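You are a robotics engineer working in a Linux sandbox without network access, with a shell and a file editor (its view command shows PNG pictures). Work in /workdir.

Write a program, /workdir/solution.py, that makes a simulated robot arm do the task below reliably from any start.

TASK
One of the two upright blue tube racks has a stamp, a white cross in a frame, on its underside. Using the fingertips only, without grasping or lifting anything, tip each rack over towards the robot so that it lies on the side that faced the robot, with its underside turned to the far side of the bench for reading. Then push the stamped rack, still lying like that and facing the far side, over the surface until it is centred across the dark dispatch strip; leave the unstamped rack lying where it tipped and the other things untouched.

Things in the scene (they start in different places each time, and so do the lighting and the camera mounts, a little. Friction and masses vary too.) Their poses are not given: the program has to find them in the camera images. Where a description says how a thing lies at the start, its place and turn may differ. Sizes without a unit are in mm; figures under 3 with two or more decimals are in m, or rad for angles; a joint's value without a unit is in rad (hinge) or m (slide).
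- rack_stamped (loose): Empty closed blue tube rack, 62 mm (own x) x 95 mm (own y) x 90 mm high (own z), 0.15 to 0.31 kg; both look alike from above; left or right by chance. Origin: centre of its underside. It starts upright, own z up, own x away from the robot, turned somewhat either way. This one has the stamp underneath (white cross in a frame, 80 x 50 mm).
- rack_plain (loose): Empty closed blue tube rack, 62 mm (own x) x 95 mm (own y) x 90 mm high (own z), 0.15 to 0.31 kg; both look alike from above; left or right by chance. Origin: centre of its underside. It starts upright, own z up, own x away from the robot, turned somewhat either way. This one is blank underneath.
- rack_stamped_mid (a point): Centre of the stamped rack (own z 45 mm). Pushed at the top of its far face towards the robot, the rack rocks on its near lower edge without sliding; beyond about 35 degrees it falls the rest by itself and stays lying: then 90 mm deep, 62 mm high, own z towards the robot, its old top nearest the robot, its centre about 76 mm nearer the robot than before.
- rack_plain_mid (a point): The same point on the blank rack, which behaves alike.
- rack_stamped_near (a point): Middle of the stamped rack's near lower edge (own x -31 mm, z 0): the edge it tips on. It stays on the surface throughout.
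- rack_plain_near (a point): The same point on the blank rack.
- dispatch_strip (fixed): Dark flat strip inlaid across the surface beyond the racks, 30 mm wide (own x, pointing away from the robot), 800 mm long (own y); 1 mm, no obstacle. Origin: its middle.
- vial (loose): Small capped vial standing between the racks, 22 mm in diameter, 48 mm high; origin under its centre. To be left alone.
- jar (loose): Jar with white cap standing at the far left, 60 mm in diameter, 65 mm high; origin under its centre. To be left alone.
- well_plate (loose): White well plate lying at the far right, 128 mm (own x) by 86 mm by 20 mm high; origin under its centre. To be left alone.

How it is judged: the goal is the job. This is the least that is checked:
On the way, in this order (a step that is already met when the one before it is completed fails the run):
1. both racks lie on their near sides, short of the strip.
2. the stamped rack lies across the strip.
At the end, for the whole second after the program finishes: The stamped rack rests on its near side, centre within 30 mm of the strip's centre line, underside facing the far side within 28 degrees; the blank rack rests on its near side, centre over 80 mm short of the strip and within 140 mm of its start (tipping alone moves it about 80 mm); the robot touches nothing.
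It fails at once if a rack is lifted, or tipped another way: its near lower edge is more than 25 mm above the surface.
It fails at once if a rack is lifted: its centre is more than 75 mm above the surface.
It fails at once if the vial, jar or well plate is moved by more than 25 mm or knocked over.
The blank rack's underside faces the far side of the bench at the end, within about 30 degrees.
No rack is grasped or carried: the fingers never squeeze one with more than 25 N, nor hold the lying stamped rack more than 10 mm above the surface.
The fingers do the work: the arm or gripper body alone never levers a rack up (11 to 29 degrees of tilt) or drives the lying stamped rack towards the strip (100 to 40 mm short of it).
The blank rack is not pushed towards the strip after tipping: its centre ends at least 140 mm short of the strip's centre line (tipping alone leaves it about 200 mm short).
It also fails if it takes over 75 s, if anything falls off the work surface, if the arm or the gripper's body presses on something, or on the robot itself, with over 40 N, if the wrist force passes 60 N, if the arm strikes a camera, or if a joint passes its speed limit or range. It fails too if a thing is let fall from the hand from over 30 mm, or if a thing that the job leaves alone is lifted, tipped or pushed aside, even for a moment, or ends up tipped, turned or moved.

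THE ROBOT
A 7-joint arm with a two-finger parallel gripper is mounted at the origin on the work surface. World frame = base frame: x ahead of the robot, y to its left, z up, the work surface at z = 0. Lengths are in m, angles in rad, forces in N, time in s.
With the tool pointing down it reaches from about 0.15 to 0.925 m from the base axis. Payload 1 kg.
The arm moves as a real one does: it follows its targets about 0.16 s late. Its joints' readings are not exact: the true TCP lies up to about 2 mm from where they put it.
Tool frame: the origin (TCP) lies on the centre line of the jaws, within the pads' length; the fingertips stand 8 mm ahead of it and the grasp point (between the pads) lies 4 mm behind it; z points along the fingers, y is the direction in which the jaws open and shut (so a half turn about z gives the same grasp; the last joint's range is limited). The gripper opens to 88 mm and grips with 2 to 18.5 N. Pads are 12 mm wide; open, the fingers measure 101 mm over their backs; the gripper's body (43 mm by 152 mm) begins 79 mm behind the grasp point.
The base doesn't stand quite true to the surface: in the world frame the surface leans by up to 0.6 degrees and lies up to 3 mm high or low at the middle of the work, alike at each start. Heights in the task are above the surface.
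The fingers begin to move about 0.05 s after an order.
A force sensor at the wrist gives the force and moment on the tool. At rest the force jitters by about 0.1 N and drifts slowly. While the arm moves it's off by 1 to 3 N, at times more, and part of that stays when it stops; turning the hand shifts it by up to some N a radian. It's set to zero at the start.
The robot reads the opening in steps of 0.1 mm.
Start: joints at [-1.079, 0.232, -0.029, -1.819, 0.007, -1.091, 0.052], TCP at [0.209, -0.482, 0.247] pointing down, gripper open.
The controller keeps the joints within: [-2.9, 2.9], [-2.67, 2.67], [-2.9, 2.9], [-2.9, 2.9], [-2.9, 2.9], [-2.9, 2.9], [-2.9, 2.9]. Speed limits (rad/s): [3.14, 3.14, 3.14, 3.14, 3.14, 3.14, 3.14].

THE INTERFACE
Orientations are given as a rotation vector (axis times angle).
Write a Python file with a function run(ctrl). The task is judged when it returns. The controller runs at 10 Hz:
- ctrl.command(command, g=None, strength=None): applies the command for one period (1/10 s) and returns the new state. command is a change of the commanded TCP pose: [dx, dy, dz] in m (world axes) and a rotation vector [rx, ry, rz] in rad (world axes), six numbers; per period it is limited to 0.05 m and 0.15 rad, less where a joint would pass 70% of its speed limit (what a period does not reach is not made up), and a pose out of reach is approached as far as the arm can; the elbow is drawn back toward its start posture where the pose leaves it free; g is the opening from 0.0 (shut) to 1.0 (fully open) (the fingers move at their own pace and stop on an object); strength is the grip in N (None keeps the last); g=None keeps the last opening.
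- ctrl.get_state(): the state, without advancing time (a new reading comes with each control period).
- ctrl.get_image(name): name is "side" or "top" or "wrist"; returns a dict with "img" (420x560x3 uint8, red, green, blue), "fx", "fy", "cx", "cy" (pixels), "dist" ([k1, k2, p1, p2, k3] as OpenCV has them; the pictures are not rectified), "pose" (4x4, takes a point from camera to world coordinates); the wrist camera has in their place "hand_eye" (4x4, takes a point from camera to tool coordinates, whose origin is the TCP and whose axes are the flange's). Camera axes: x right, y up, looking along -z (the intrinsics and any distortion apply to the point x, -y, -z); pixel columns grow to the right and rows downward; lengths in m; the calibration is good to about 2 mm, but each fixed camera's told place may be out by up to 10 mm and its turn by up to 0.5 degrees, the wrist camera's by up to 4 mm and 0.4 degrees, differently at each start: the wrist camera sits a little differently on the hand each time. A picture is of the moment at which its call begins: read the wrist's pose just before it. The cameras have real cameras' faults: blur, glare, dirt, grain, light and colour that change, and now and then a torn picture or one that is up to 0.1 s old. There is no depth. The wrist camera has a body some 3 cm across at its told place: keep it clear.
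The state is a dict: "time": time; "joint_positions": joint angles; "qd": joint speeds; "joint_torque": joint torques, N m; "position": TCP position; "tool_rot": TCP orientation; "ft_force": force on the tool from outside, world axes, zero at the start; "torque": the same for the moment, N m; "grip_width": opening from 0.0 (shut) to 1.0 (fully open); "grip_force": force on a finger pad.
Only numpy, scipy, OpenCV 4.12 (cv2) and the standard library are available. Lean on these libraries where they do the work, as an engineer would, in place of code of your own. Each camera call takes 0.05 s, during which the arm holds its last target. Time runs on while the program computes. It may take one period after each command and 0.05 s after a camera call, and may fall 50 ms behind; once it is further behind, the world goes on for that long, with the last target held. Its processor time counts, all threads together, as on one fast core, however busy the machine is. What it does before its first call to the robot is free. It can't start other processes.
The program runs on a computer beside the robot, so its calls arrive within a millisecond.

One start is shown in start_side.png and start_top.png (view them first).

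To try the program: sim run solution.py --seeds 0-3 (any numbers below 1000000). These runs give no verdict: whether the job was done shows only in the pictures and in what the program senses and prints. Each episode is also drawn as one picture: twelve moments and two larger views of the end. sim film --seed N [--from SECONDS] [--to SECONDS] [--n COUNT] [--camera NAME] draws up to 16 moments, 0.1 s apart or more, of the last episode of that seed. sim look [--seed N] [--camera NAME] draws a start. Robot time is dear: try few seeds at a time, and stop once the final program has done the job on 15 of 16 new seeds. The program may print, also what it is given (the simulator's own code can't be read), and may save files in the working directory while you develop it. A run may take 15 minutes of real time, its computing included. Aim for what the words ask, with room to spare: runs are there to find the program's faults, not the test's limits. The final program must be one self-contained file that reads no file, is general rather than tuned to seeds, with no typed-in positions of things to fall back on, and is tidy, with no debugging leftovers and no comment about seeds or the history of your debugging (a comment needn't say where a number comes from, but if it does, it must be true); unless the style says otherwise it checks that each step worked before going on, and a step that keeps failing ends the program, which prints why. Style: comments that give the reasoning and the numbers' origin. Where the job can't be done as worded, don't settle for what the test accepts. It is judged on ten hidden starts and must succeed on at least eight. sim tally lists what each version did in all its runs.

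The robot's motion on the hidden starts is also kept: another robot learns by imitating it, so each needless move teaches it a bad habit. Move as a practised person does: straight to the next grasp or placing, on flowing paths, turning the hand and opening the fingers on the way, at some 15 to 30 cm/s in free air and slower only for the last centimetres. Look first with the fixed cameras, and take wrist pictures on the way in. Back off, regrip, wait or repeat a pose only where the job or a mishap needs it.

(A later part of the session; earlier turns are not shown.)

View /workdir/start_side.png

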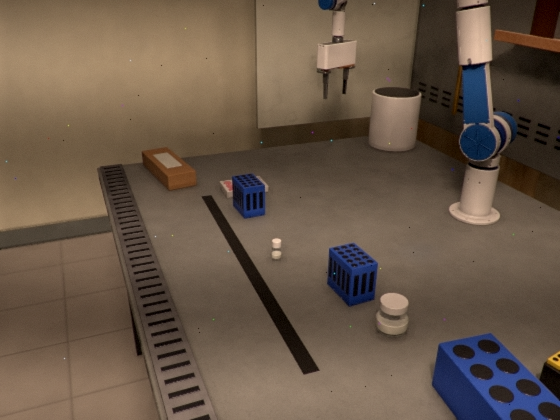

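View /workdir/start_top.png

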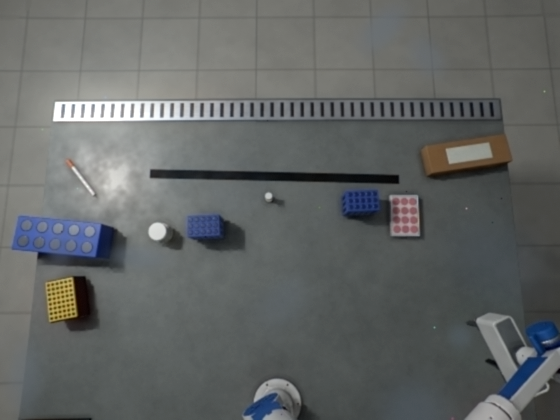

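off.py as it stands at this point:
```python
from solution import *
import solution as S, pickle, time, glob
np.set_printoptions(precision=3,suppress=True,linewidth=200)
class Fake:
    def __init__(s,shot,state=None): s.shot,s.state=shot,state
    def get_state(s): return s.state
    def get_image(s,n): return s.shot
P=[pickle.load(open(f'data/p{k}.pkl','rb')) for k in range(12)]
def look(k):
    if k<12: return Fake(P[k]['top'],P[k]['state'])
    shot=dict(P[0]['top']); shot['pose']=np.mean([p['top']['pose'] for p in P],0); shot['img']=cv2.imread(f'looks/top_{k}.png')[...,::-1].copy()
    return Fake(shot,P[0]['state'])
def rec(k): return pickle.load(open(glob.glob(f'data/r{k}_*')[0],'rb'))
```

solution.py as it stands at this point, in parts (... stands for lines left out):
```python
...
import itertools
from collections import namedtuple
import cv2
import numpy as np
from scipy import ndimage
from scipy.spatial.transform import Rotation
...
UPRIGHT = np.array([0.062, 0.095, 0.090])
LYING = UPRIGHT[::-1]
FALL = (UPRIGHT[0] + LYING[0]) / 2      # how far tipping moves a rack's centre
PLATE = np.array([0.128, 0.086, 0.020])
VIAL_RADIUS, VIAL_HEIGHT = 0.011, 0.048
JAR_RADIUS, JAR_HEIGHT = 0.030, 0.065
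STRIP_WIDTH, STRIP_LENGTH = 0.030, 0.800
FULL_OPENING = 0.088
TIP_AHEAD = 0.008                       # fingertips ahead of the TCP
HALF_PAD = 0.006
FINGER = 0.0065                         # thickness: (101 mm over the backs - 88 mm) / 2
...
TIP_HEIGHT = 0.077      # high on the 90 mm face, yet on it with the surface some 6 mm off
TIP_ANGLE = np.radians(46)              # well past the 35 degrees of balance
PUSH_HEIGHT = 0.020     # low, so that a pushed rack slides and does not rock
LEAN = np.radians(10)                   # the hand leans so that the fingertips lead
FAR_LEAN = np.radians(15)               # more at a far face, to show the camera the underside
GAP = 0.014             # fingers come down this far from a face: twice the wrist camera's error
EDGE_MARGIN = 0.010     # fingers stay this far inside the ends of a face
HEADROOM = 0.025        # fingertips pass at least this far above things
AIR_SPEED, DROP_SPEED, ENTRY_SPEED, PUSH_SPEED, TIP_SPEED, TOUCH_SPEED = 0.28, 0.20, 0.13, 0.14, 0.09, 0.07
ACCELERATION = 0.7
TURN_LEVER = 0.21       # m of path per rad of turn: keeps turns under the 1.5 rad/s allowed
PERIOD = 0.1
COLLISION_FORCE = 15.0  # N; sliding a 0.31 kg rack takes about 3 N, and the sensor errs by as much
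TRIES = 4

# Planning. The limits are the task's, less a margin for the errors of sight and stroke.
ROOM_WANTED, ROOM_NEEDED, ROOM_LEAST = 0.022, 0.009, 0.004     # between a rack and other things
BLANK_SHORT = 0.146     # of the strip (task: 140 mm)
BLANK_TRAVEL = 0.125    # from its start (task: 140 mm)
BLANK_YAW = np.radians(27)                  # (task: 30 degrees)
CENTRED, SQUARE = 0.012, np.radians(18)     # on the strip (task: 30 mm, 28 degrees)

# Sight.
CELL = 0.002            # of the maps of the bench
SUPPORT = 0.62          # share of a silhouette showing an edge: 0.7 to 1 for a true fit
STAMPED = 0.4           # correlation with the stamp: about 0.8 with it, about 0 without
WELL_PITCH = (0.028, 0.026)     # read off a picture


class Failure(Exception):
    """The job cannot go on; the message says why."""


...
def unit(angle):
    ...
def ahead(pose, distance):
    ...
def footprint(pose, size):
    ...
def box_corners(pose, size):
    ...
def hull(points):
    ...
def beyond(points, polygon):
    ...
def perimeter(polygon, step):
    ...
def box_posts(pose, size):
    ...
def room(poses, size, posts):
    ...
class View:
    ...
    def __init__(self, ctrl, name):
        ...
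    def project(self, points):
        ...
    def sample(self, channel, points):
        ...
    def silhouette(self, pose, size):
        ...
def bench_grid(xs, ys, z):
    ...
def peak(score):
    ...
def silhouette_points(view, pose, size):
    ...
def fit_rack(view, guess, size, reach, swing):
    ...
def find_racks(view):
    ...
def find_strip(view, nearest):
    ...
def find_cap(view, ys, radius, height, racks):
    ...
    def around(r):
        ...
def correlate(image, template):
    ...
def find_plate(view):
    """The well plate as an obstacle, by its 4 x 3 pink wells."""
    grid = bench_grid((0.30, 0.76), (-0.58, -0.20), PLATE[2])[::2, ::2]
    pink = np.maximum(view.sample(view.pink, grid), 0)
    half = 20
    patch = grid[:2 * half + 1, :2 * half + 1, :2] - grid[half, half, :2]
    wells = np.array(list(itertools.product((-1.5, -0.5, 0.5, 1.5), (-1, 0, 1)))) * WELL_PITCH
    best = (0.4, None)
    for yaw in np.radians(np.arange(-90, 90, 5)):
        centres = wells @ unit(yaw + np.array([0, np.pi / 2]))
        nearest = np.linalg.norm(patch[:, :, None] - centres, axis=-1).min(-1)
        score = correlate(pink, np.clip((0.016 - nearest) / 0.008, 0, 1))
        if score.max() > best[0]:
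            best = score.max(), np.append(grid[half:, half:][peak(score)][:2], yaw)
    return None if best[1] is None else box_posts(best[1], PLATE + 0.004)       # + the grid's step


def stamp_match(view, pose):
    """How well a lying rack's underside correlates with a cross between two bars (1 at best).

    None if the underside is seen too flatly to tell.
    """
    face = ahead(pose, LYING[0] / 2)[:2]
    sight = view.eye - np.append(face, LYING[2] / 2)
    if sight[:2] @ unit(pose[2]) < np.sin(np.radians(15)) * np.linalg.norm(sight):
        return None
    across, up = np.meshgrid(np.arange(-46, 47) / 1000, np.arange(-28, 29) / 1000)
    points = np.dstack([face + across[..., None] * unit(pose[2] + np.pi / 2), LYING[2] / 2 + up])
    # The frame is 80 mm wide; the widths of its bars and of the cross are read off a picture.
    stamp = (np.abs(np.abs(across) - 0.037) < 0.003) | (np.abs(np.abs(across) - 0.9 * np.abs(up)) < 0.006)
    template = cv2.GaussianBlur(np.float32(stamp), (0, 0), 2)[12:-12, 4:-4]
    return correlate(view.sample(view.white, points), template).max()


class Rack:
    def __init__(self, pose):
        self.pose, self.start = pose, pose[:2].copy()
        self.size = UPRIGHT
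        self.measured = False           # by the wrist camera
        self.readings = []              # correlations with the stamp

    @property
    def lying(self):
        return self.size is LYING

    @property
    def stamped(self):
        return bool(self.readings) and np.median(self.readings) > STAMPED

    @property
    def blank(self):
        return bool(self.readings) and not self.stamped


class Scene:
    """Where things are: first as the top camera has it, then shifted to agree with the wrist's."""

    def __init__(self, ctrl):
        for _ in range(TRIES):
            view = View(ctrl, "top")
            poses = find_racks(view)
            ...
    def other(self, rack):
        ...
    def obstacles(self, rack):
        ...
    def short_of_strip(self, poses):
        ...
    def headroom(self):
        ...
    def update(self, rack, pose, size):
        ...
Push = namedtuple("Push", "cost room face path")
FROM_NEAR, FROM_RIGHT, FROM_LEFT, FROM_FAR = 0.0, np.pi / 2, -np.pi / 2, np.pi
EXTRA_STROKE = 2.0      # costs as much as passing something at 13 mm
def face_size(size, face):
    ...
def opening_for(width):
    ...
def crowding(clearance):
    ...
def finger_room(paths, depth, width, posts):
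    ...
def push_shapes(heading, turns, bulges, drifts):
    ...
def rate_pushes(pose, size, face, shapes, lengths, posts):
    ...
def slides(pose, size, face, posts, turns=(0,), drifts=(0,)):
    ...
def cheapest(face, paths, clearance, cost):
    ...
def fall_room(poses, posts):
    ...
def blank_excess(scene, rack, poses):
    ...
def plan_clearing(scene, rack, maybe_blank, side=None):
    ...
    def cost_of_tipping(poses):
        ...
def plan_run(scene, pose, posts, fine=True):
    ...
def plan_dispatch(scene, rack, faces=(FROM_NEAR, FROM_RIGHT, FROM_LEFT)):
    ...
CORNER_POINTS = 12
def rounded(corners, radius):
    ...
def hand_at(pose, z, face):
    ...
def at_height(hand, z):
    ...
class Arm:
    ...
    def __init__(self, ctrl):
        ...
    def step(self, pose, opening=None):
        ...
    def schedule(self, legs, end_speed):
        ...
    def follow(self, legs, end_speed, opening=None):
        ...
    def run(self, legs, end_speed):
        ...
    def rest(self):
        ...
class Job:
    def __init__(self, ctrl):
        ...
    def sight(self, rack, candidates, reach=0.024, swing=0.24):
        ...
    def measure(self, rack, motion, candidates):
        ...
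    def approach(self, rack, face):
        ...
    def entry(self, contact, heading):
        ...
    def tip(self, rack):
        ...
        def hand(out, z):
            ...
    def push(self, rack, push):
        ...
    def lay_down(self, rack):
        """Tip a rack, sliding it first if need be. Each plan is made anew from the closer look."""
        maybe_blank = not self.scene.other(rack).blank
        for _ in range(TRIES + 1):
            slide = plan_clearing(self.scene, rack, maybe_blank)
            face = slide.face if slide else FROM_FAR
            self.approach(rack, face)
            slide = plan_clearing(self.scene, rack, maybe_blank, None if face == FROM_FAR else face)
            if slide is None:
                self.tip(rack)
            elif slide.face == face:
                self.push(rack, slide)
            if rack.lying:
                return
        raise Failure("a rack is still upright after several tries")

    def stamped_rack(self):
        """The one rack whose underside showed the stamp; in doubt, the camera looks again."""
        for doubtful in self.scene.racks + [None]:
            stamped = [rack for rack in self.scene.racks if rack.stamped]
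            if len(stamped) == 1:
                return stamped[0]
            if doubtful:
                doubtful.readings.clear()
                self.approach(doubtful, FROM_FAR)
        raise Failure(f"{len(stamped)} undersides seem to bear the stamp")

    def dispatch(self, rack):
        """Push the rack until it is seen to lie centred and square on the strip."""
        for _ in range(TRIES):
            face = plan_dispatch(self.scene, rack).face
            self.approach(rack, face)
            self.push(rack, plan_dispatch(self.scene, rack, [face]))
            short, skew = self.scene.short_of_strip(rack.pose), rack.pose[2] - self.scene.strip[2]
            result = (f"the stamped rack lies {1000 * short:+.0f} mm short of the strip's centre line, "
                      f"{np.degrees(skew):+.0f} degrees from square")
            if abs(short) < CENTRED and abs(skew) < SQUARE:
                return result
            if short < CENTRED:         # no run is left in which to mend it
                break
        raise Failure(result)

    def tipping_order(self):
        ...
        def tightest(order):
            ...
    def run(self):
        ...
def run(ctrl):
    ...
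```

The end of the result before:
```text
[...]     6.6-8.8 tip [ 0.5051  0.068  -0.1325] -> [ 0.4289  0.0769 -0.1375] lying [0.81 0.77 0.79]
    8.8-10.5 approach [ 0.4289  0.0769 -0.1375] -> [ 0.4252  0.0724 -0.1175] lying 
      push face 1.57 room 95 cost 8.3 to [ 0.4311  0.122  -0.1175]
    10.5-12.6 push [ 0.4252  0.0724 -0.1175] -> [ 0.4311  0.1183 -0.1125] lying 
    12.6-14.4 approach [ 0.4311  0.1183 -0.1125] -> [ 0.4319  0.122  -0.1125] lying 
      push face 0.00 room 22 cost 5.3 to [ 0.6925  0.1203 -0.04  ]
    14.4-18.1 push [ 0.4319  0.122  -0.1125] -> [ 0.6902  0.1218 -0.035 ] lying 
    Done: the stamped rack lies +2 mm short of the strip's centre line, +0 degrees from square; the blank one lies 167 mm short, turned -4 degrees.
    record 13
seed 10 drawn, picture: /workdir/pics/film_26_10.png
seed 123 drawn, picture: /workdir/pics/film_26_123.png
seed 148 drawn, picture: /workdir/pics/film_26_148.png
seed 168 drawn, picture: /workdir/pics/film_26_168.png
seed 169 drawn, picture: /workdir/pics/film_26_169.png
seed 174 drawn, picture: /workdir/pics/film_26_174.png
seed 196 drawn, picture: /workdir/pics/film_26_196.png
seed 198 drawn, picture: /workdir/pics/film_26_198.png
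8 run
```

```bash
cd /workdir; cat > t10.py <<'E'
from off import *
for k in (8,13,7):
    r=rec(k)
    for a,s in r['cmd']:
        if np.abs(s['qd']).max()>1.45: print(k,f"{s['time']:.2f}",s['qd'].round(2),s['joint_positions'].round(2),a.round(3))
Q=np.array([s['joint_positions'] for k in range(14) for a,s in rec(k)['cmd']]); print(Q.min(0),Q.max(0))
ims=[]
for k,ii in ((11,(1,4,7,9,10,11)),):
    es=[e for e in rec(k)['log'] if e['name']=='wrist']
    ims+=[cv2.resize(es[i]['shot']['img'][140:320,190:390,::-1],None,fx=2.5,fy=2.5) for i in ii]
cv2.imwrite('w.png',np.vstack([np.hstack(ims[:3]),np.hstack(ims[3:])]))
E
python3 t10.py; sim tally
```

View /workdir/w.png

View /workdir/pics/film_26_198.png

```text
8 9.43 [-0.29 -0.18  0.08 -0.25  0.2   0.37 -1.56] [ 0.02  0.22  0.11 -2.13 -0.06 -0.82 -0.61] [-0.003 -0.005 -0.001  0.027 -0.021  0.122]
8 9.53 [-0.35 -0.14  0.08 -0.2   0.32  0.3  -1.7 ] [-0.01  0.2   0.12 -2.16 -0.04 -0.79 -0.77] [-0.003 -0.005 -0.002  0.029 -0.018  0.122]
8 9.62 [-0.4  -0.1   0.09 -0.15  0.42  0.21 -1.82] [-0.05  0.19  0.13 -2.17  0.   -0.77 -0.95] [-0.003 -0.005 -0.002  0.031 -0.014  0.121]
8 9.72 [-0.43 -0.04  0.09 -0.09  0.48  0.1  -1.9 ] [-0.09  0.19  0.14 -2.19  0.05 -0.75 -1.13] [-0.003 -0.005 -0.003  0.033 -0.01   0.121]
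8 9.82 [-0.43 -0.    0.09 -0.04  0.47  0.01 -1.84] [-0.13  0.18  0.15 -2.19  0.1  -0.74 -1.32] [-0.003 -0.005 -0.003  0.03  -0.006  0.108]
8 9.93 [-0.37  0.07  0.07 -0.    0.39 -0.05 -1.57] [-0.17  0.19  0.16 -2.19  0.14 -0.75 -1.5 ] [-0.002 -0.003 -0.004  0.022 -0.002  0.077]
8 13.03 [ 0.37 -0.19 -0.16 -0.2  -0.08  0.25  1.51] [ 0.06  0.14  0.02 -2.24  0.24 -0.7  -1.27] [-0.006  0.006  0.001  0.    -0.    -0.13 ]
8 13.12 [ 0.39 -0.18 -0.14 -0.21 -0.15  0.26  1.63] [ 0.1   0.12  0.01 -2.26  0.22 -0.67 -1.11] [-0.006  0.006  0.     0.    -0.    -0.13 ]
8 13.22 [ 0.41 -0.17 -0.11 -0.2  -0.24  0.26  1.74] [ 0.14  0.1  -0.   -2.28  0.2  -0.65 -0.94] [-0.006  0.006  0.     0.    -0.    -0.13 ]
8 13.32 [ 0.42 -0.15 -0.09 -0.2  -0.32  0.24  1.85] [ 0.18  0.09 -0.01 -2.3   0.18 -0.62 -0.76] [-0.005  0.006 -0.    -0.     0.    -0.13 ]
8 13.43 [ 0.42 -0.13 -0.06 -0.19 -0.41  0.21  1.95] [ 0.22  0.07 -0.02 -2.32  0.14 -0.6  -0.57] [-0.005  0.006 -0.001  0.     0.    -0.13 ]
8 13.53 [ 0.42 -0.11 -0.04 -0.18 -0.48  0.17  2.04] [ 0.26  0.06 -0.03 -2.33  0.09 -0.58 -0.37] [-0.005  0.006 -0.001  0.    -0.    -0.129]
8 13.62 [ 0.41 -0.08 -0.01 -0.16 -0.53  0.14  2.1 ] [ 0.31  0.05 -0.03 -2.35  0.04 -0.56 -0.16] [-0.005  0.006 -0.002 -0.    -0.    -0.129]
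8 13.72 [ 0.39 -0.03 -0.   -0.15 -0.53  0.11  2.04] [ 0.35  0.05 -0.03 -2.37 -0.01 -0.55  0.05] [-0.005  0.005 -0.003  0.    -0.    -0.114]
8 13.82 [ 0.33 -0.   -0.   -0.13 -0.46  0.1   1.74] [ 0.38  0.05 -0.03 -2.38 -0.06 -0.54  0.24] [-0.003  0.003 -0.005 -0.     0.    -0.08 ]
13 9.65 [-0.25 -0.21  0.08 -0.29  0.13  0.41 -1.48] [ 0.08  0.23  0.11 -2.12 -0.05 -0.83 -0.43] [-0.004 -0.005 -0.001  0.024 -0.025  0.123]
13 9.75 [-0.31 -0.18  0.09 -0.25  0.25  0.35 -1.62] [ 0.05  0.21  0.12 -2.15 -0.04 -0.79 -0.59] [-0.004 -0.005 -0.001  0.027 -0.021  0.123]
13 9.85 [-0.37 -0.13  0.09 -0.2   0.37  0.28 -1.77] [ 0.01  0.2   0.13 -2.17 -0.   -0.76 -0.76] [-0.004 -0.005 -0.002  0.029 -0.018  0.123]
13 9.95 [-0.41 -0.08  0.1  -0.15  0.47  0.18 -1.88] [-0.02  0.18  0.14 -2.19  0.04 -0.74 -0.94] [-0.004 -0.005 -0.003  0.031 -0.014  0.123]
13 10.05 [-0.43 -0.02  0.09 -0.09  0.5   0.08 -1.88] [-0.07  0.18  0.15 -2.2   0.09 -0.73 -1.13] [-0.003 -0.005 -0.003  0.03  -0.01   0.112]
13 10.15 [-0.38  0.02  0.07 -0.05  0.44  0.02 -1.65] [-0.11  0.18  0.16 -2.21  0.14 -0.72 -1.31] [-0.002 -0.003 -0.004  0.022 -0.005  0.08 ]
13 13.25 [ 0.42 -0.16 -0.16 -0.17 -0.16  0.23  1.6 ] [ 0.13  0.14  0.02 -2.24  0.22 -0.67 -1.09] [-0.005  0.006  0.001  0.    -0.    -0.129]
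13 13.35 [ 0.44 -0.14 -0.15 -0.17 -0.24  0.24  1.73] [ 0.18  0.13  0.   -2.25  0.2  -0.64 -0.92] [-0.005  0.006  0.     0.    -0.    -0.129]
13 13.45 [ 0.46 -0.13 -0.14 -0.17 -0.32  0.22  1.83] [ 0.22  0.11 -0.01 -2.27  0.17 -0.62 -0.74] [-0.005  0.006  0.    -0.     0.    -0.129]
13 13.55 [ 0.47 -0.1  -0.12 -0.16 -0.4   0.19  1.93] [ 0.27  0.1  -0.02 -2.29  0.13 -0.6  -0.55] [-0.005  0.006 -0.     0.     0.    -0.129]
13 13.65 [ 0.48 -0.08 -0.11 -0.14 -0.46  0.16  2.  ] [ 0.31  0.09 -0.04 -2.3   0.09 -0.58 -0.35] [-0.005  0.006 -0.001  0.    -0.    -0.129]
13 13.75 [ 0.48 -0.05 -0.1  -0.12 -0.51  0.11  2.06] [ 0.36  0.09 -0.05 -2.32  0.04 -0.57 -0.15] [-0.005  0.006 -0.001  0.    -0.    -0.129]
13 13.85 [ 0.47 -0.02 -0.08 -0.11 -0.52  0.07  2.08] [ 0.41  0.08 -0.05 -2.33 -0.01 -0.56  0.06] [-0.005  0.006 -0.002 -0.     0.    -0.129]
13 13.95 [ 0.44 -0.   -0.07 -0.09 -0.49  0.04  1.98] [ 0.46  0.08 -0.06 -2.34 -0.06 -0.55  0.27] [-0.004  0.005 -0.003  0.    -0.    -0.113]
13 14.05 [ 0.38  0.05 -0.07 -0.07 -0.4   0.04  1.66] [ 0.5   0.08 -0.07 -2.34 -0.11 -0.55  0.46] [-0.003  0.004 -0.005 -0.    -0.    -0.079]
7 6.08 [ 0.46 -0.   -0.23  0.12 -0.38 -0.07  1.49] [-0.1   0.22  0.1  -2.08  0.14 -0.79 -1.21] [ 0.006  0.004  0.002 -0.03   0.019 -0.126]
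7 6.17 [ 0.51  0.09 -0.25  0.18 -0.41 -0.13  1.71] [-0.05  0.23  0.08 -2.06  0.1  -0.8  -1.05] [ 0.006  0.004  0.001 -0.028  0.022 -0.127]
7 6.28 [ 0.49  0.16 -0.25  0.24 -0.36 -0.22  1.72] [-0.    0.24  0.05 -2.04  0.06 -0.82 -0.88] [ 0.006  0.004  0.001 -0.025  0.026 -0.127]
7 6.38 [ 0.43  0.21 -0.24  0.29 -0.26 -0.31  1.63] [ 0.04  0.26  0.03 -2.02  0.03 -0.84 -0.71] [ 0.006  0.004  0.    -0.021  0.029 -0.127]
7 6.47 [ 0.36  0.25 -0.22  0.33 -0.15 -0.38  1.51] [ 0.08  0.28  0.   -1.99  0.   -0.88 -0.55] [ 0.006  0.004  0.    -0.017  0.031 -0.127]
[-1.079  0.035 -0.205 -2.471 -0.321 -1.407 -1.833] [ 0.717  0.804  0.352 -1.251  0.366 -0.22   2.085]
version 1, probe.py: 12 runs, on seeds 0-11; peak wrist force 0 N, highest fall 0 mm, largest shift of a thing to be left alone 0 mm
version 2, dev.py: 2 runs, on seeds 1-2; peak wrist force 5 N, highest fall 2 mm, largest shift of a thing to be left alone 0 mm
version 3, dev.py: 12 runs, on seeds 10,117,123-125,134,148,168-169,174,196,198; peak wrist force 5 N, highest fall 2 mm, largest shift of a thing to be left alone 0 mm
The program as it stands hasn't run.
```

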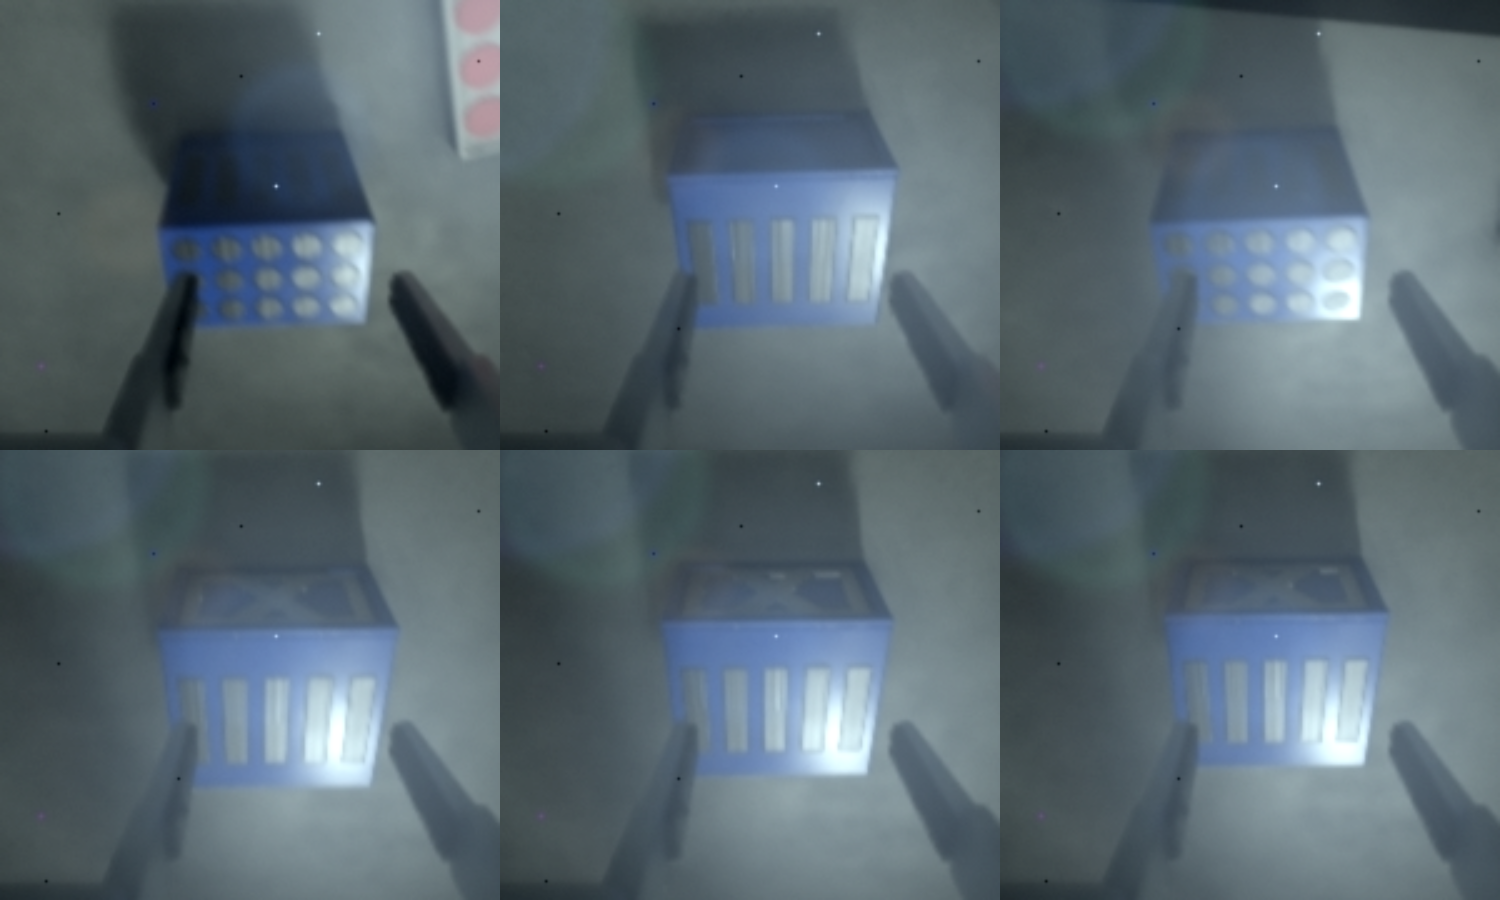

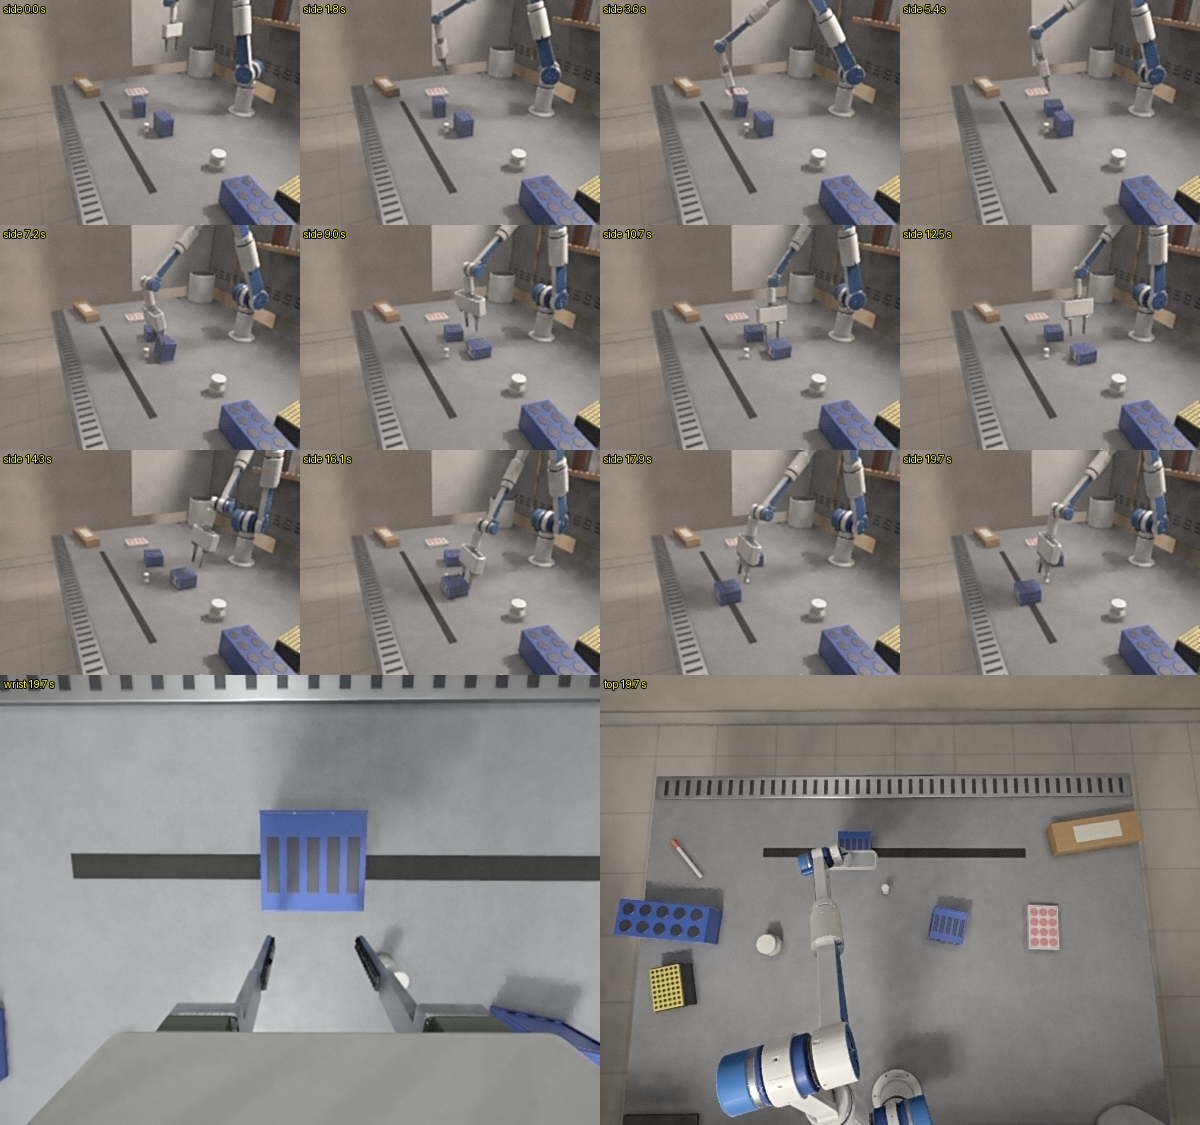

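```bash
cd /workdir; python3 - <<'E'
s=open('solution.py').read()
def rep(a,b):
    global s
    assert s.count(a)==1,a
    s=s.replace(a,b)
rep("TURN_LEVER = 0.21       # m of path per rad of turn: keeps turns under the 1.5 rad/s allowed",
    "TURN_LEVER = 0.28       # m of path per rad: 1 rad/s, of which the last joint may make 1.6 (2.2 allowed)")
rep('''    template = cv2.GaussianBlur(np.float32(stamp), (0, 0), 2)[12:-12, 4:-4]
    return correlate(view.sample(view.white, points), template).max()''','''    template, seen = (a - cv2.GaussianBlur(a, (0, 0), 10)       # drops the slope that glare adds
                      for a in (cv2.GaussianBlur(np.float32(stamp), (0, 0), 2), view.sample(view.white, points)))
    return correlate(seen, template[12:-12, 4:-4]).max()''')
open('solution.py','w').write(s)
E
cat > t11.py <<'E'
from off import *
for k in range(len(glob.glob('data/r*'))):
    o=[];Q=[]
    for e in rec(k)['log']:
        if e['name']=='wrist' and e['fits']:
            g,size=e['fits'][0][:2]; v=View(Fake(e['shot'],e['state']),'wrist'); p,q=fit_rack(v,g,size,.024,.24); Q.append(q)
            if size[2]<.07 and (m:=stamp_match(v,p)) is not None: o.append(m)
    print(k,np.array(o),f'minq {min(Q):.2f}')
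E
python3 t11.py
cat > near.py <<'E'
import numpy as np
S={}; exec(open('solution.py').read(),S)
np.set_printoptions(precision=3,suppress=True,linewidth=200)
def run(ctrl):
    a=S['Arm'](ctrl); L=np.radians(10)
    def go(*p):
        a.run([(np.array(p),.28)],0)
        for _ in range(4): a.rest()
        s=ctrl.get_state(); print(np.array(p[-1]),(s['position']-a.tcp)*1e3,np.degrees((S['Rotation'].from_rotvec(s['tool_rot'])*a.rotation.inv()).as_rotvec()),s['joint_positions'])
    go([.42,-.05,.13,0.3,-.26]); go([.27,-.08,.13,.3,L],[.27,-.08,.02,.3,L]); go([.36,-.05,.02,.2,L],[.36,-.05,.13,.2,L]); go([.27,.06,.13,-.3,L],[.27,.06,.02,-.3,L]); go([.36,.03,.02,0,L])
E
sim run near.py --seeds 190
```

```text
0 [ 0.802  0.774  0.825  0.002 -0.002 -0.005] minq 0.68
1 [0.056 0.076 0.059 0.844 0.871 0.855] minq 0.89
2 [0.773 0.782 0.76  0.088 0.021 0.112] minq 0.91
3 [0.029 0.037 0.015 0.776 0.806 0.819] minq 0.81
4 [-0.003  0.    -0.018  0.758  0.772  0.763] minq 0.89
5 [0.796 0.792 0.801 0.027 0.022 0.024] minq 0.95
6 [0.837 0.839 0.814 0.016 0.032 0.015] minq 0.96
7 [-0.046 -0.027 -0.016  0.696  0.767  0.741] minq 0.72
8 [-0.071 -0.082 -0.033  0.856  0.793  0.831] minq 0.89
9 [ 0.85   0.853  0.858  0.024 -0.056  0.024] minq 0.82
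10 [ 0.299 -0.007  0.091  0.8    0.827  0.805] minq 0.76
11 [0.145 0.141 0.185 0.614 0.531 0.593] minq 0.68
12 [ 0.796  0.802  0.806 -0.002  0.004 -0.012] minq 0.93
13 [-0.061 -0.083 -0.085  0.787  0.746  0.767] minq 0.96
seed 190: ran (11.7 s)
  peaks (forces smoothed over 0.04 s; joint_speed as a share of its limit): {'wrist_N': 0.47, 'joint_speed': 0.54}
  printed:
    [ 0.42 -0.05  0.13  0.3  -0.26] [-0.147 -0.762  0.547] [-0.005 -0.057 -0.006] [-0.22   0.282  0.265 -2.071 -0.159 -1.056 -0.16 ]
    [ 0.27  -0.08   0.02   0.3    0.175] [ 0.554 -0.713  1.062] [-0.029 -0.167 -0.005] [-0.309  0.193  0.02  -2.607  0.453 -0.214 -1.028]
    [ 0.36  -0.05   0.13   0.2    0.175] [-0.299 -0.391 -0.419] [0.001 0.034 0.012] [ 0.126  0.04  -0.22  -2.355  0.107 -0.583 -0.378]
    [ 0.27   0.06   0.02  -0.3    0.175] [ 0.091 -0.329  0.796] [ 0.01  -0.101  0.016] [ 0.505  0.2   -0.09  -2.691 -0.695 -0.152  1.4  ]
    [0.36  0.03  0.02  0.    0.175] [ 0.049 -0.44   0.463] [ 0.006 -0.087 -0.021] [ 0.048  0.26   0.155 -2.541 -0.407 -0.186  0.589]
seed 190 drawn, picture: /workdir/pics/film_27_190.png
1 run
```

```bash
cd /workdir; python3 - <<'E'
s=open('solution.py').read()
def rep(a,b):
    global s
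    assert s.count(a)==1,a
    s=s.replace(a,b)
def sect(a,b,new):
    global s
    i=s.index(a); j=s.index(b,i) if b else len(s)
    s=s[:i]+new+s[j:]
sect('SUPPORT =','WELL_PITCH','''SUPPORT = 0.55          # share of a silhouette that must show an edge; true fits give about 0.7 to 1
STAMP_MARGIN = 0.25     # correlation with the stamp is 0.5 to 0.9 with it and about 0 without
''')
sect('    @property\n    def stamped','class Scene','''    @property
    def stamp(self):
        """How much its underside looks like the stamp; NaN, which passes no test, until read."""
        return np.median(self.readings) if self.readings else np.nan


''')
rep('not self.scene.other(rack).blank','not self.scene.other(rack).stamp < STAMP_MARGIN')
sect('    def stamped_rack','    def dispatch','''    def stamped_rack(self):
        """The rack whose underside is clearly more like the stamp; in doubt, the camera looks again."""
        for doubtful in self.scene.racks + [None]:
            for rack in self.scene.racks:
                if rack.stamp - max(self.scene.other(rack).stamp, 0) > STAMP_MARGIN:
                    return rack
            if doubtful:
                doubtful.readings.clear()
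                self.approach(doubtful, FROM_FAR)
        raise Failure("the undersides do not show which rack has the stamp")

''')
open('solution.py','w').write(s)
E
cat solution.py | sed -n 1,420p; awk 'length>115' solution.py
```

```text
"""Tip two tube racks towards the robot, read their undersides, push the stamped one onto the strip.

The top camera gives the layout. The wrist camera measures each rack on the way in, and
on the way out shows whether the stroke worked. Every stroke is made with both fingertips,
set apart on one face: two points of contact hold a rack's heading, one would not. Tipping
takes about 1 N, less than the force sensor's error in motion, so strokes go by sight and
the force only guards against collisions.

A pose on the bench is (x, y, yaw); a pose of the hand is (x, y, z, yaw, lean), its position
being the point midway between the fingertips. Units are m, rad and s.
"""
import itertools
from collections import namedtuple

import cv2
import numpy as np
from scipy import ndimage
from scipy.spatial.transform import Rotation

# Sizes, from the task.
UPRIGHT = np.array([0.062, 0.095, 0.090])
LYING = UPRIGHT[::-1]
FALL = (UPRIGHT[0] + LYING[0]) / 2      # how far tipping moves a rack's centre
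PLATE = np.array([0.128, 0.086, 0.020])
VIAL_RADIUS, VIAL_HEIGHT = 0.011, 0.048
JAR_RADIUS, JAR_HEIGHT = 0.030, 0.065
STRIP_WIDTH, STRIP_LENGTH = 0.030, 0.800
FULL_OPENING = 0.088
TIP_AHEAD = 0.008                       # fingertips ahead of the TCP
HALF_PAD = 0.006
FINGER = 0.0065                         # thickness: (101 mm over the backs - 88 mm) / 2

# Strokes.
TIP_HEIGHT = 0.077      # high on the 90 mm face, yet on it with the surface some 6 mm off
TIP_ANGLE = np.radians(46)              # well past the 35 degrees of balance
PUSH_HEIGHT = 0.020     # low, so that a pushed rack slides and does not rock
LEAN = np.radians(10)                   # the hand leans so that the fingertips lead
FAR_LEAN = np.radians(15)               # more at a far face, to show the camera the underside
GAP = 0.014             # fingers come down this far from a face: twice the wrist camera's error
EDGE_MARGIN = 0.010     # fingers stay this far inside the ends of a face
HEADROOM = 0.025        # fingertips pass at least this far above things
AIR_SPEED, DROP_SPEED, ENTRY_SPEED, PUSH_SPEED, TIP_SPEED, TOUCH_SPEED = 0.28, 0.20, 0.13, 0.14, 0.09, 0.07
ACCELERATION = 0.7
TURN_LEVER = 0.28       # m of path per rad: 1 rad/s, of which the last joint may make 1.6 (2.2 allowed)
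PERIOD = 0.1
COLLISION_FORCE = 15.0  # N; sliding a 0.31 kg rack takes about 3 N, and the sensor errs by as much
TRIES = 4

# Planning. The limits are the task's, less a margin for the errors of sight and stroke.
ROOM_WANTED, ROOM_NEEDED, ROOM_LEAST = 0.022, 0.009, 0.004     # between a rack and other things
BLANK_SHORT = 0.146     # of the strip (task: 140 mm)
BLANK_TRAVEL = 0.125    # from its start (task: 140 mm)
BLANK_YAW = np.radians(27)                  # (task: 30 degrees)
CENTRED, SQUARE = 0.012, np.radians(18)     # on the strip (task: 30 mm, 28 degrees)

# Sight.
CELL = 0.002            # of the maps of the bench
SUPPORT = 0.55          # share of a silhouette that must show an edge; true fits give about 0.7 to 1
STAMP_MARGIN = 0.25     # correlation with the stamp is 0.5 to 0.9 with it and about 0 without
WELL_PITCH = (0.028, 0.026)     # read off a picture


class Failure(Exception):
    """The job cannot go on; the message says why."""


# ---------------------------------------------------------------- geometry

def unit(angle):
    return np.stack([np.cos(angle), np.sin(angle)], axis=-1)


def ahead(pose, distance):
    """The pose (or poses) moved along its own x."""
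    moved = np.array(pose, float)
    moved[..., :2] += distance * unit(moved[..., 2])
    return moved


def footprint(pose, size):
    signs = np.array([[1, 1], [-1, 1], [-1, -1], [1, -1]])
    return pose[:2] + signs * size[:2] / 2 @ unit(pose[2] + np.array([0, np.pi / 2]))


def box_corners(pose, size):
    return np.c_[np.tile(footprint(pose, size), (2, 1)), np.repeat([0, size[2]], 4)]


def hull(points):
    return points[cv2.convexHull(points.astype(np.float32), returnPoints=False)[:, 0]]


def beyond(points, polygon):
    """How far points lie outside a convex polygon (negative inside)."""
    edges = np.roll(polygon, -1, axis=0) - polygon
    normals = edges[:, ::-1] * [1, -1] / np.linalg.norm(edges, axis=1, keepdims=True)
    return (points @ normals.T - (normals * polygon).sum(1)).max(-1)


def perimeter(polygon, step):
    return np.vstack([np.linspace(a, b, int(np.linalg.norm(b - a) / step) + 1, endpoint=False)
                      for a, b in zip(polygon, np.roll(polygon, -1, axis=0))])


def box_posts(pose, size):
    """A box as an obstacle: a fence of posts (x, y, radius, height)."""
    rim = perimeter(footprint(pose, size), 0.012)
    return np.c_[rim, np.tile([0.002, size[2]], (len(rim), 1))]


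def room(poses, size, posts):
    """Distance from a rectangle, at each of the poses, to the nearest post (0.1 m at most)."""
    flat = poses.reshape(-1, 3)[:, :2]
    near = np.all((posts[:, :2] > flat.min(0) - 0.15) & (posts[:, :2] < flat.max(0) + 0.15), axis=1)
    posts, poses = posts[near].astype(np.float32), poses[..., None].astype(np.float32)
    dx, dy = posts[:, 0] - poses[..., 0, :], posts[:, 1] - poses[..., 1, :]
    c, s = np.cos(poses[..., 2, :]), np.sin(poses[..., 2, :])
    u, v = np.abs(c * dx + s * dy) - float(size[0] / 2), np.abs(c * dy - s * dx) - float(size[1] / 2)
    distance = np.hypot(np.maximum(u, 0), np.maximum(v, 0)) + np.minimum(np.maximum(u, v), 0)
    return (distance - posts[:, 2]).min(-1, initial=0.1)


# ---------------------------------------------------------------- sight

class View:
    """One picture, rectified and white-balanced, with the pose of its camera."""

    def __init__(self, ctrl, name):
        state = ctrl.get_state()
        shot = ctrl.get_image(name)
        if name == "wrist":
            tool = np.eye(4)
            tool[:3, :3] = Rotation.from_rotvec(state["tool_rot"]).as_matrix()
            tool[:3, 3] = state["position"]
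            pose = tool @ shot["hand_eye"]
        else:
            pose = np.array(shot["pose"])
        self.axes, self.eye = pose[:3, :3] * [1, -1, -1], pose[:3, 3]
        self.K = np.array([[shot["fx"], 0, shot["cx"]], [0, shot["fy"], shot["cy"]], [0, 0, 1]])

        img = cv2.medianBlur(shot["img"], 3)        # removes grain and hot pixels
        if np.any(shot["dist"]):
            img = cv2.undistort(img, self.K, np.asarray(shot["dist"], float))
        # Most of any picture is grey bench, so the median colour is that of the light.
        # Clipping all channels alike keeps burnt-out patches white.
        light = np.median(img[::6, ::6].reshape(-1, 3), axis=0).astype(np.float32) + 1
        r, g, b = cv2.split(np.minimum(img / light, 255 / light.max()))
        self.white = np.minimum(r, g)
        self.blue = (b - np.maximum(r, g)) / (b + 0.3)      # 0.3 keeps noise in the dark down
        # Higher on a rack, lit or shaded, than on the bench, in a shadow or on the strip.
        self.rack = 0.55 * b - r + 0.5 * self.blue
        self.pink = np.minimum(r - g, r - 3 * g + 2 * b) / (r + 0.3)    # negative for brown and blue

    def project(self, points):
        p = (points - self.eye) @ self.axes @ self.K.T
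        return p[..., :2] / np.maximum(p[..., 2:], 1e-3)

    def sample(self, channel, points):
        uv = self.project(points).astype(np.float32)
        return cv2.remap(channel, uv, None, cv2.INTER_LINEAR, borderMode=cv2.BORDER_REPLICATE)

    def silhouette(self, pose, size):
        return hull(self.project(box_corners(pose, size)))


def bench_grid(xs, ys, z):
    x, y = np.meshgrid(np.arange(*xs, CELL), np.arange(*ys, CELL), indexing="ij")
    return np.dstack([x, y, np.full_like(x, z)])


def peak(score):
    return np.unravel_index(score.argmax(), score.shape)


def silhouette_points(view, pose, size):
    """Points along a box's silhouette, in its own axes, and their inward normals in the picture."""
    corners, pixels = box_corners(np.zeros(3), size), view.project(box_corners(pose, size))
    order = cv2.convexHull(pixels.astype(np.float32), returnPoints=False)[:, 0]
    spacing = cv2.arcLength(pixels[order].astype(np.float32), True) / 56
    points, normals = [], []
    for i, j in zip(order, np.roll(order, -1)):
        run = pixels[j] - pixels[i]
        count = round(np.linalg.norm(run) / spacing)
        points += [corners[i] + (corners[j] - corners[i]) * (k + 0.5) / count for k in range(count)]
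        normals += [run[::-1] * [-1, 1] / np.linalg.norm(run)] * count
    return np.array(points), np.float32(normals)


def fit_rack(view, guess, size, reach, swing):
    """The pose, within reach and swing of a guess, whose silhouette best follows a rack's edges.

    The square root lets many faint edges outvote a few strong ones, so glare, shadows and the
    fingers do not lead the fit astray. Also returns the share of the silhouette that shows an edge.
    """
    pose = guess
    pixels_per_m = view.K[0, 0] / np.linalg.norm(view.eye - [*guess[:2], size[2]])
    # Closing over 16 mm fills the tube holes and the slots, whose edges would compete.
    solid = cv2.morphologyEx(view.rack, cv2.MORPH_CLOSE, np.ones((2 * round(0.008 * pixels_per_m) + 1,) * 2))
    for step, turn in ((0.003, 0.06), (0.0015, 0.025), (0.0007, 0.01)):
        sigma = max(0.7, 0.6 * step * pixels_per_m)
        smooth = cv2.GaussianBlur(solid, (0, 0), sigma)
        slope = cv2.merge([cv2.Sobel(smooth, -1, *axis, scale=sigma / 3) for axis in ((1, 0), (0, 1))])
        shifts = step * np.arange(-np.ceil(reach / step), np.ceil(reach / step) + 1)
        turns = turn * np.arange(-np.ceil(swing / turn), np.ceil(swing / turn) + 1)
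        poses = pose + np.stack(np.meshgrid(shifts, shifts, turns), axis=-1).reshape(-1, 3)
        points, normals = silhouette_points(view, pose, size)
        (x, y, z), c, s = points.T, np.cos(poses[:, 2:]), np.sin(poses[:, 2:])
        world = np.dstack([poses[:, :1] + c * x - s * y, poses[:, 1:2] + s * x + c * y, z + 0 * c])
        rise = (view.sample(slope, world) * normals).sum(-1)
        best = np.sqrt(np.maximum(rise, 0) + 0.01).mean(1).argmax()
        pose, reach, swing = poses[best], 1.2 * step, 1.2 * turn
    return pose, np.mean(rise[best] > max(0.02, 0.1 * np.percentile(rise[best], 80)))


def find_racks(view):
    """The two bluest rack-sized patches of the bench in front of the robot, fitted as boxes."""
    grid = bench_grid((0.32, 0.78), (-0.40, 0.40), 0.07)
    # The top-hat drops blue glare that is broader than a rack.
    blue = cv2.morphologyEx(np.maximum(view.sample(view.blue, grid), 0), cv2.MORPH_TOPHAT, np.ones((61, 71)))
    blue = np.minimum(blue, 0.25)
    poses = []
    for _ in range(2):
        score = cv2.blur(blue, (round(UPRIGHT[1] / CELL), round(UPRIGHT[0] / CELL)))
        guess = np.append(grid[peak(cv2.GaussianBlur(score, (0, 0), 4))][:2], 0)
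        pose, support = fit_rack(view, guess, UPRIGHT, 0.015, 0.55)
        blue[beyond(view.project(grid), view.silhouette(pose, UPRIGHT)) < 3] = 0
        if support > SUPPORT:
            poses.append(pose)
    return poses


def find_strip(view, nearest):
    """The straight band beyond x = nearest that is darker than the bench on both sides."""
    n = round(STRIP_WIDTH / CELL)
    best = (0, None)
    for yaw in np.arange(-0.15, 0.15, 0.01):
        grid = bench_grid((nearest - STRIP_WIDTH, nearest + 0.35), (-0.3, 0.3), 0)[:, ::5].copy()
        grid[..., 0] -= np.tan(yaw) * grid[..., 1]
        band = cv2.blur(view.sample(view.white, grid), (1, n))
        contrast = 1 - band[n:-n] / (np.minimum(band[:-2 * n], band[2 * n:]) + 0.05)
        score = np.clip(contrast, 0, 1).mean(1)
        if score.max() > best[0]:
            best = score.max(), np.array([nearest + score.argmax() * CELL, 0, yaw])
    return best[1] if best[0] > 0.15 else None


def find_cap(view, ys, radius, height, racks):
    """A white disc at the given height: brighter inside its rim than outside, all the way round."""
    grid = bench_grid((0.34, 0.76), ys, height)
    light = cv2.GaussianBlur(np.log(view.sample(view.white, grid) + 0.1), (0, 0), 1.2)
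    ring = unit(np.arange(12) * np.pi / 6)

    def around(r):
        return np.array([ndimage.shift(light, step, order=0, mode="nearest") for step in ring * r / CELL])

    steps = np.sort(around(0.72 * radius - 0.003) - around(radius + 0.005), axis=0)
    score = steps[:6].mean(0)       # the weaker half: an edge or a corner scores nothing
    for pose in racks:
        score[beyond(view.project(grid), view.silhouette(pose, UPRIGHT)) < 2] = 0
    return np.array([*grid[peak(score)][:2], radius, height]) if score.max() > 0.015 else None


def correlate(image, template):
    """Normalised correlation, with a floor under the image's contrast so that flat patches score 0."""
    template = np.float32(template - template.mean())
    ones = np.full_like(template, 1 / template.size)
    mean, square = (cv2.matchTemplate(a, ones, cv2.TM_CCORR) for a in (image, image ** 2))
    spread = np.sqrt(np.maximum(square - mean ** 2, 0) + 0.005 ** 2)
    return cv2.matchTemplate(image, template / (template.std() * template.size), cv2.TM_CCORR) / spread


def find_plate(view):
    """The well plate as an obstacle, by its 4 x 3 pink wells."""
    grid = bench_grid((0.30, 0.76), (-0.58, -0.20), PLATE[2])[::2, ::2]
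    pink = np.maximum(view.sample(view.pink, grid), 0)
    half = 20
    patch = grid[:2 * half + 1, :2 * half + 1, :2] - grid[half, half, :2]
    wells = np.array(list(itertools.product((-1.5, -0.5, 0.5, 1.5), (-1, 0, 1)))) * WELL_PITCH
    best = (0.4, None)
    for yaw in np.radians(np.arange(-90, 90, 5)):
        centres = wells @ unit(yaw + np.array([0, np.pi / 2]))
        nearest = np.linalg.norm(patch[:, :, None] - centres, axis=-1).min(-1)
        score = correlate(pink, np.clip((0.016 - nearest) / 0.008, 0, 1))
        if score.max() > best[0]:
            best = score.max(), np.append(grid[half:, half:][peak(score)][:2], yaw)
    return None if best[1] is None else box_posts(best[1], PLATE + 0.004)       # + the grid's step


def stamp_match(view, pose):
    """How well a lying rack's underside correlates with a cross between two bars (1 at best).

    None if the underside is seen too flatly to tell.
    """
    face = ahead(pose, LYING[0] / 2)[:2]
    sight = view.eye - np.append(face, LYING[2] / 2)
    if sight[:2] @ unit(pose[2]) < np.sin(np.radians(15)) * np.linalg.norm(sight):
        return None
    across, up = np.meshgrid(np.arange(-46, 47) / 1000, np.arange(-28, 29) / 1000)
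    points = np.dstack([face + across[..., None] * unit(pose[2] + np.pi / 2), LYING[2] / 2 + up])
    # The frame is 80 mm wide; the widths of its bars and of the cross are read off a picture.
    stamp = (np.abs(np.abs(across) - 0.037) < 0.003) | (np.abs(np.abs(across) - 0.9 * np.abs(up)) < 0.006)
    template, seen = (a - cv2.GaussianBlur(a, (0, 0), 10)       # drops the slope that glare adds
                      for a in (cv2.GaussianBlur(np.float32(stamp), (0, 0), 2), view.sample(view.white, points)))
    return correlate(seen, template[12:-12, 4:-4]).max()


class Rack:
    def __init__(self, pose):
        self.pose, self.start = pose, pose[:2].copy()
        self.size = UPRIGHT
        self.measured = False           # by the wrist camera
        self.readings = []              # correlations with the stamp

    @property
    def lying(self):
        return self.size is LYING

    @property
    def stamp(self):
        """How much its underside looks like the stamp; NaN, which passes no test, until read."""
        return np.median(self.readings) if self.readings else np.nan


class Scene:
    """Where things are: first as the top camera has it, then shifted to agree with the wrist's."""

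    def __init__(self, ctrl):
        for _ in range(TRIES):
            view = View(ctrl, "top")
            poses = find_racks(view)
            if len(poses) < 2:
                missing = "both racks"
                continue
            found = {"the strip": find_strip(view, max(p[0] for p in poses)),
                     "the vial": find_cap(view, (-0.2, 0.2), VIAL_RADIUS, VIAL_HEIGHT, poses),
                     "the jar": find_cap(view, (0.2, 0.52), JAR_RADIUS, JAR_HEIGHT, poses),
                     "the well plate": find_plate(view)}
            missing = " or ".join(name for name, thing in found.items() if thing is None)
            if not missing:
                self.racks = [Rack(pose) for pose in poses]
                self.strip, *others = found.values()
                self.posts = np.vstack(others)
                return
        raise Failure(f"the top camera does not show {missing}")

    def other(self, rack):
        return self.racks[rack is self.racks[0]]

    def obstacles(self, rack):
        other = self.other(rack)
        return np.vstack([self.posts, box_posts(other.pose, other.size)])

    def short_of_strip(self, poses):
        return (self.strip[:2] - poses[..., :2]) @ unit(self.strip[2])

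    def headroom(self):
        return max(JAR_HEIGHT, *(rack.size[2] for rack in self.racks)) + HEADROOM

    def update(self, rack, pose, size):
        if not rack.measured:
            # The top camera's error, up to 20 mm, is much the same for all that it saw.
            shift = pose[:2] - rack.pose[:2]
            self.posts[:, :2] += shift
            self.strip[:2] += shift
            for each in self.racks:
                if not each.measured:
                    each.pose[:2] += shift
                    each.start += shift
        rack.pose, rack.size, rack.measured = pose, size, True


# ---------------------------------------------------------------- planning

# A push: the rack's poses along it, with yaw replaced by the heading of the pushed face's
# inward normal; `face` is that heading less the rack's yaw.
Push = namedtuple("Push", "cost room face path")
FROM_NEAR, FROM_RIGHT, FROM_LEFT, FROM_FAR = 0.0, np.pi / 2, -np.pi / 2, np.pi
EXTRA_STROKE = 2.0      # costs as much as passing something at 13 mm


def face_size(size, face):
    """Depth and width of a rack as the fingers meet it."""
    return size[[1, 0]] if face in (FROM_LEFT, FROM_RIGHT) else size[:2]


def opening_for(width):
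    return width - 2 * (FINGER + EDGE_MARGIN)


def crowding(clearance):
    return (np.maximum(ROOM_WANTED - clearance, 0) / 0.006) ** 2


def finger_room(paths, depth, width, posts):
    """Room for the fingers behind a face: the gap, the pads, and 15 mm for their lean."""
    length = GAP + 2 * HALF_PAD + 0.015
    return room(ahead(paths, -(depth + length) / 2), (length, width - 2 * EDGE_MARGIN), posts)


def push_shapes(heading, turns, bulges, drifts):
    """Paths of unit length. The rack turns by `turn`, swinging out by `bulge` on the way,
    and moves askew to its heading by a drift angle that changes evenly (all in degrees)."""
    options = np.radians(list(itertools.product(turns, bulges, drifts, drifts)))
    turn, bulge, first, last = options.T[..., None]
    t = np.linspace(0, 1, 21)
    yaw = heading + turn * t + 4 * bulge * t * (1 - t)
    drift = first + (last - first) * t
    course = unit(yaw + drift)
    steps = (course[:, 1:] + course[:, :-1]) / (2 * (len(t) - 1))
    return np.pad(steps.cumsum(1), ((0, 0), (1, 0), (0, 0))), yaw, drift


def rate_pushes(pose, size, face, shapes, lengths, posts):
    """Scale shapes to their lengths; return the stable ones with their room and their cost.

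    Two fingers keep control of a sliding box as long as the line of the pushing force passes
    between them. With the box's weight at its corners, radius c, that line meets the face
    c^2 * curvature + depth / 2 * tan(drift) from the middle.
    """
    offsets, yaw, drift = shapes
```

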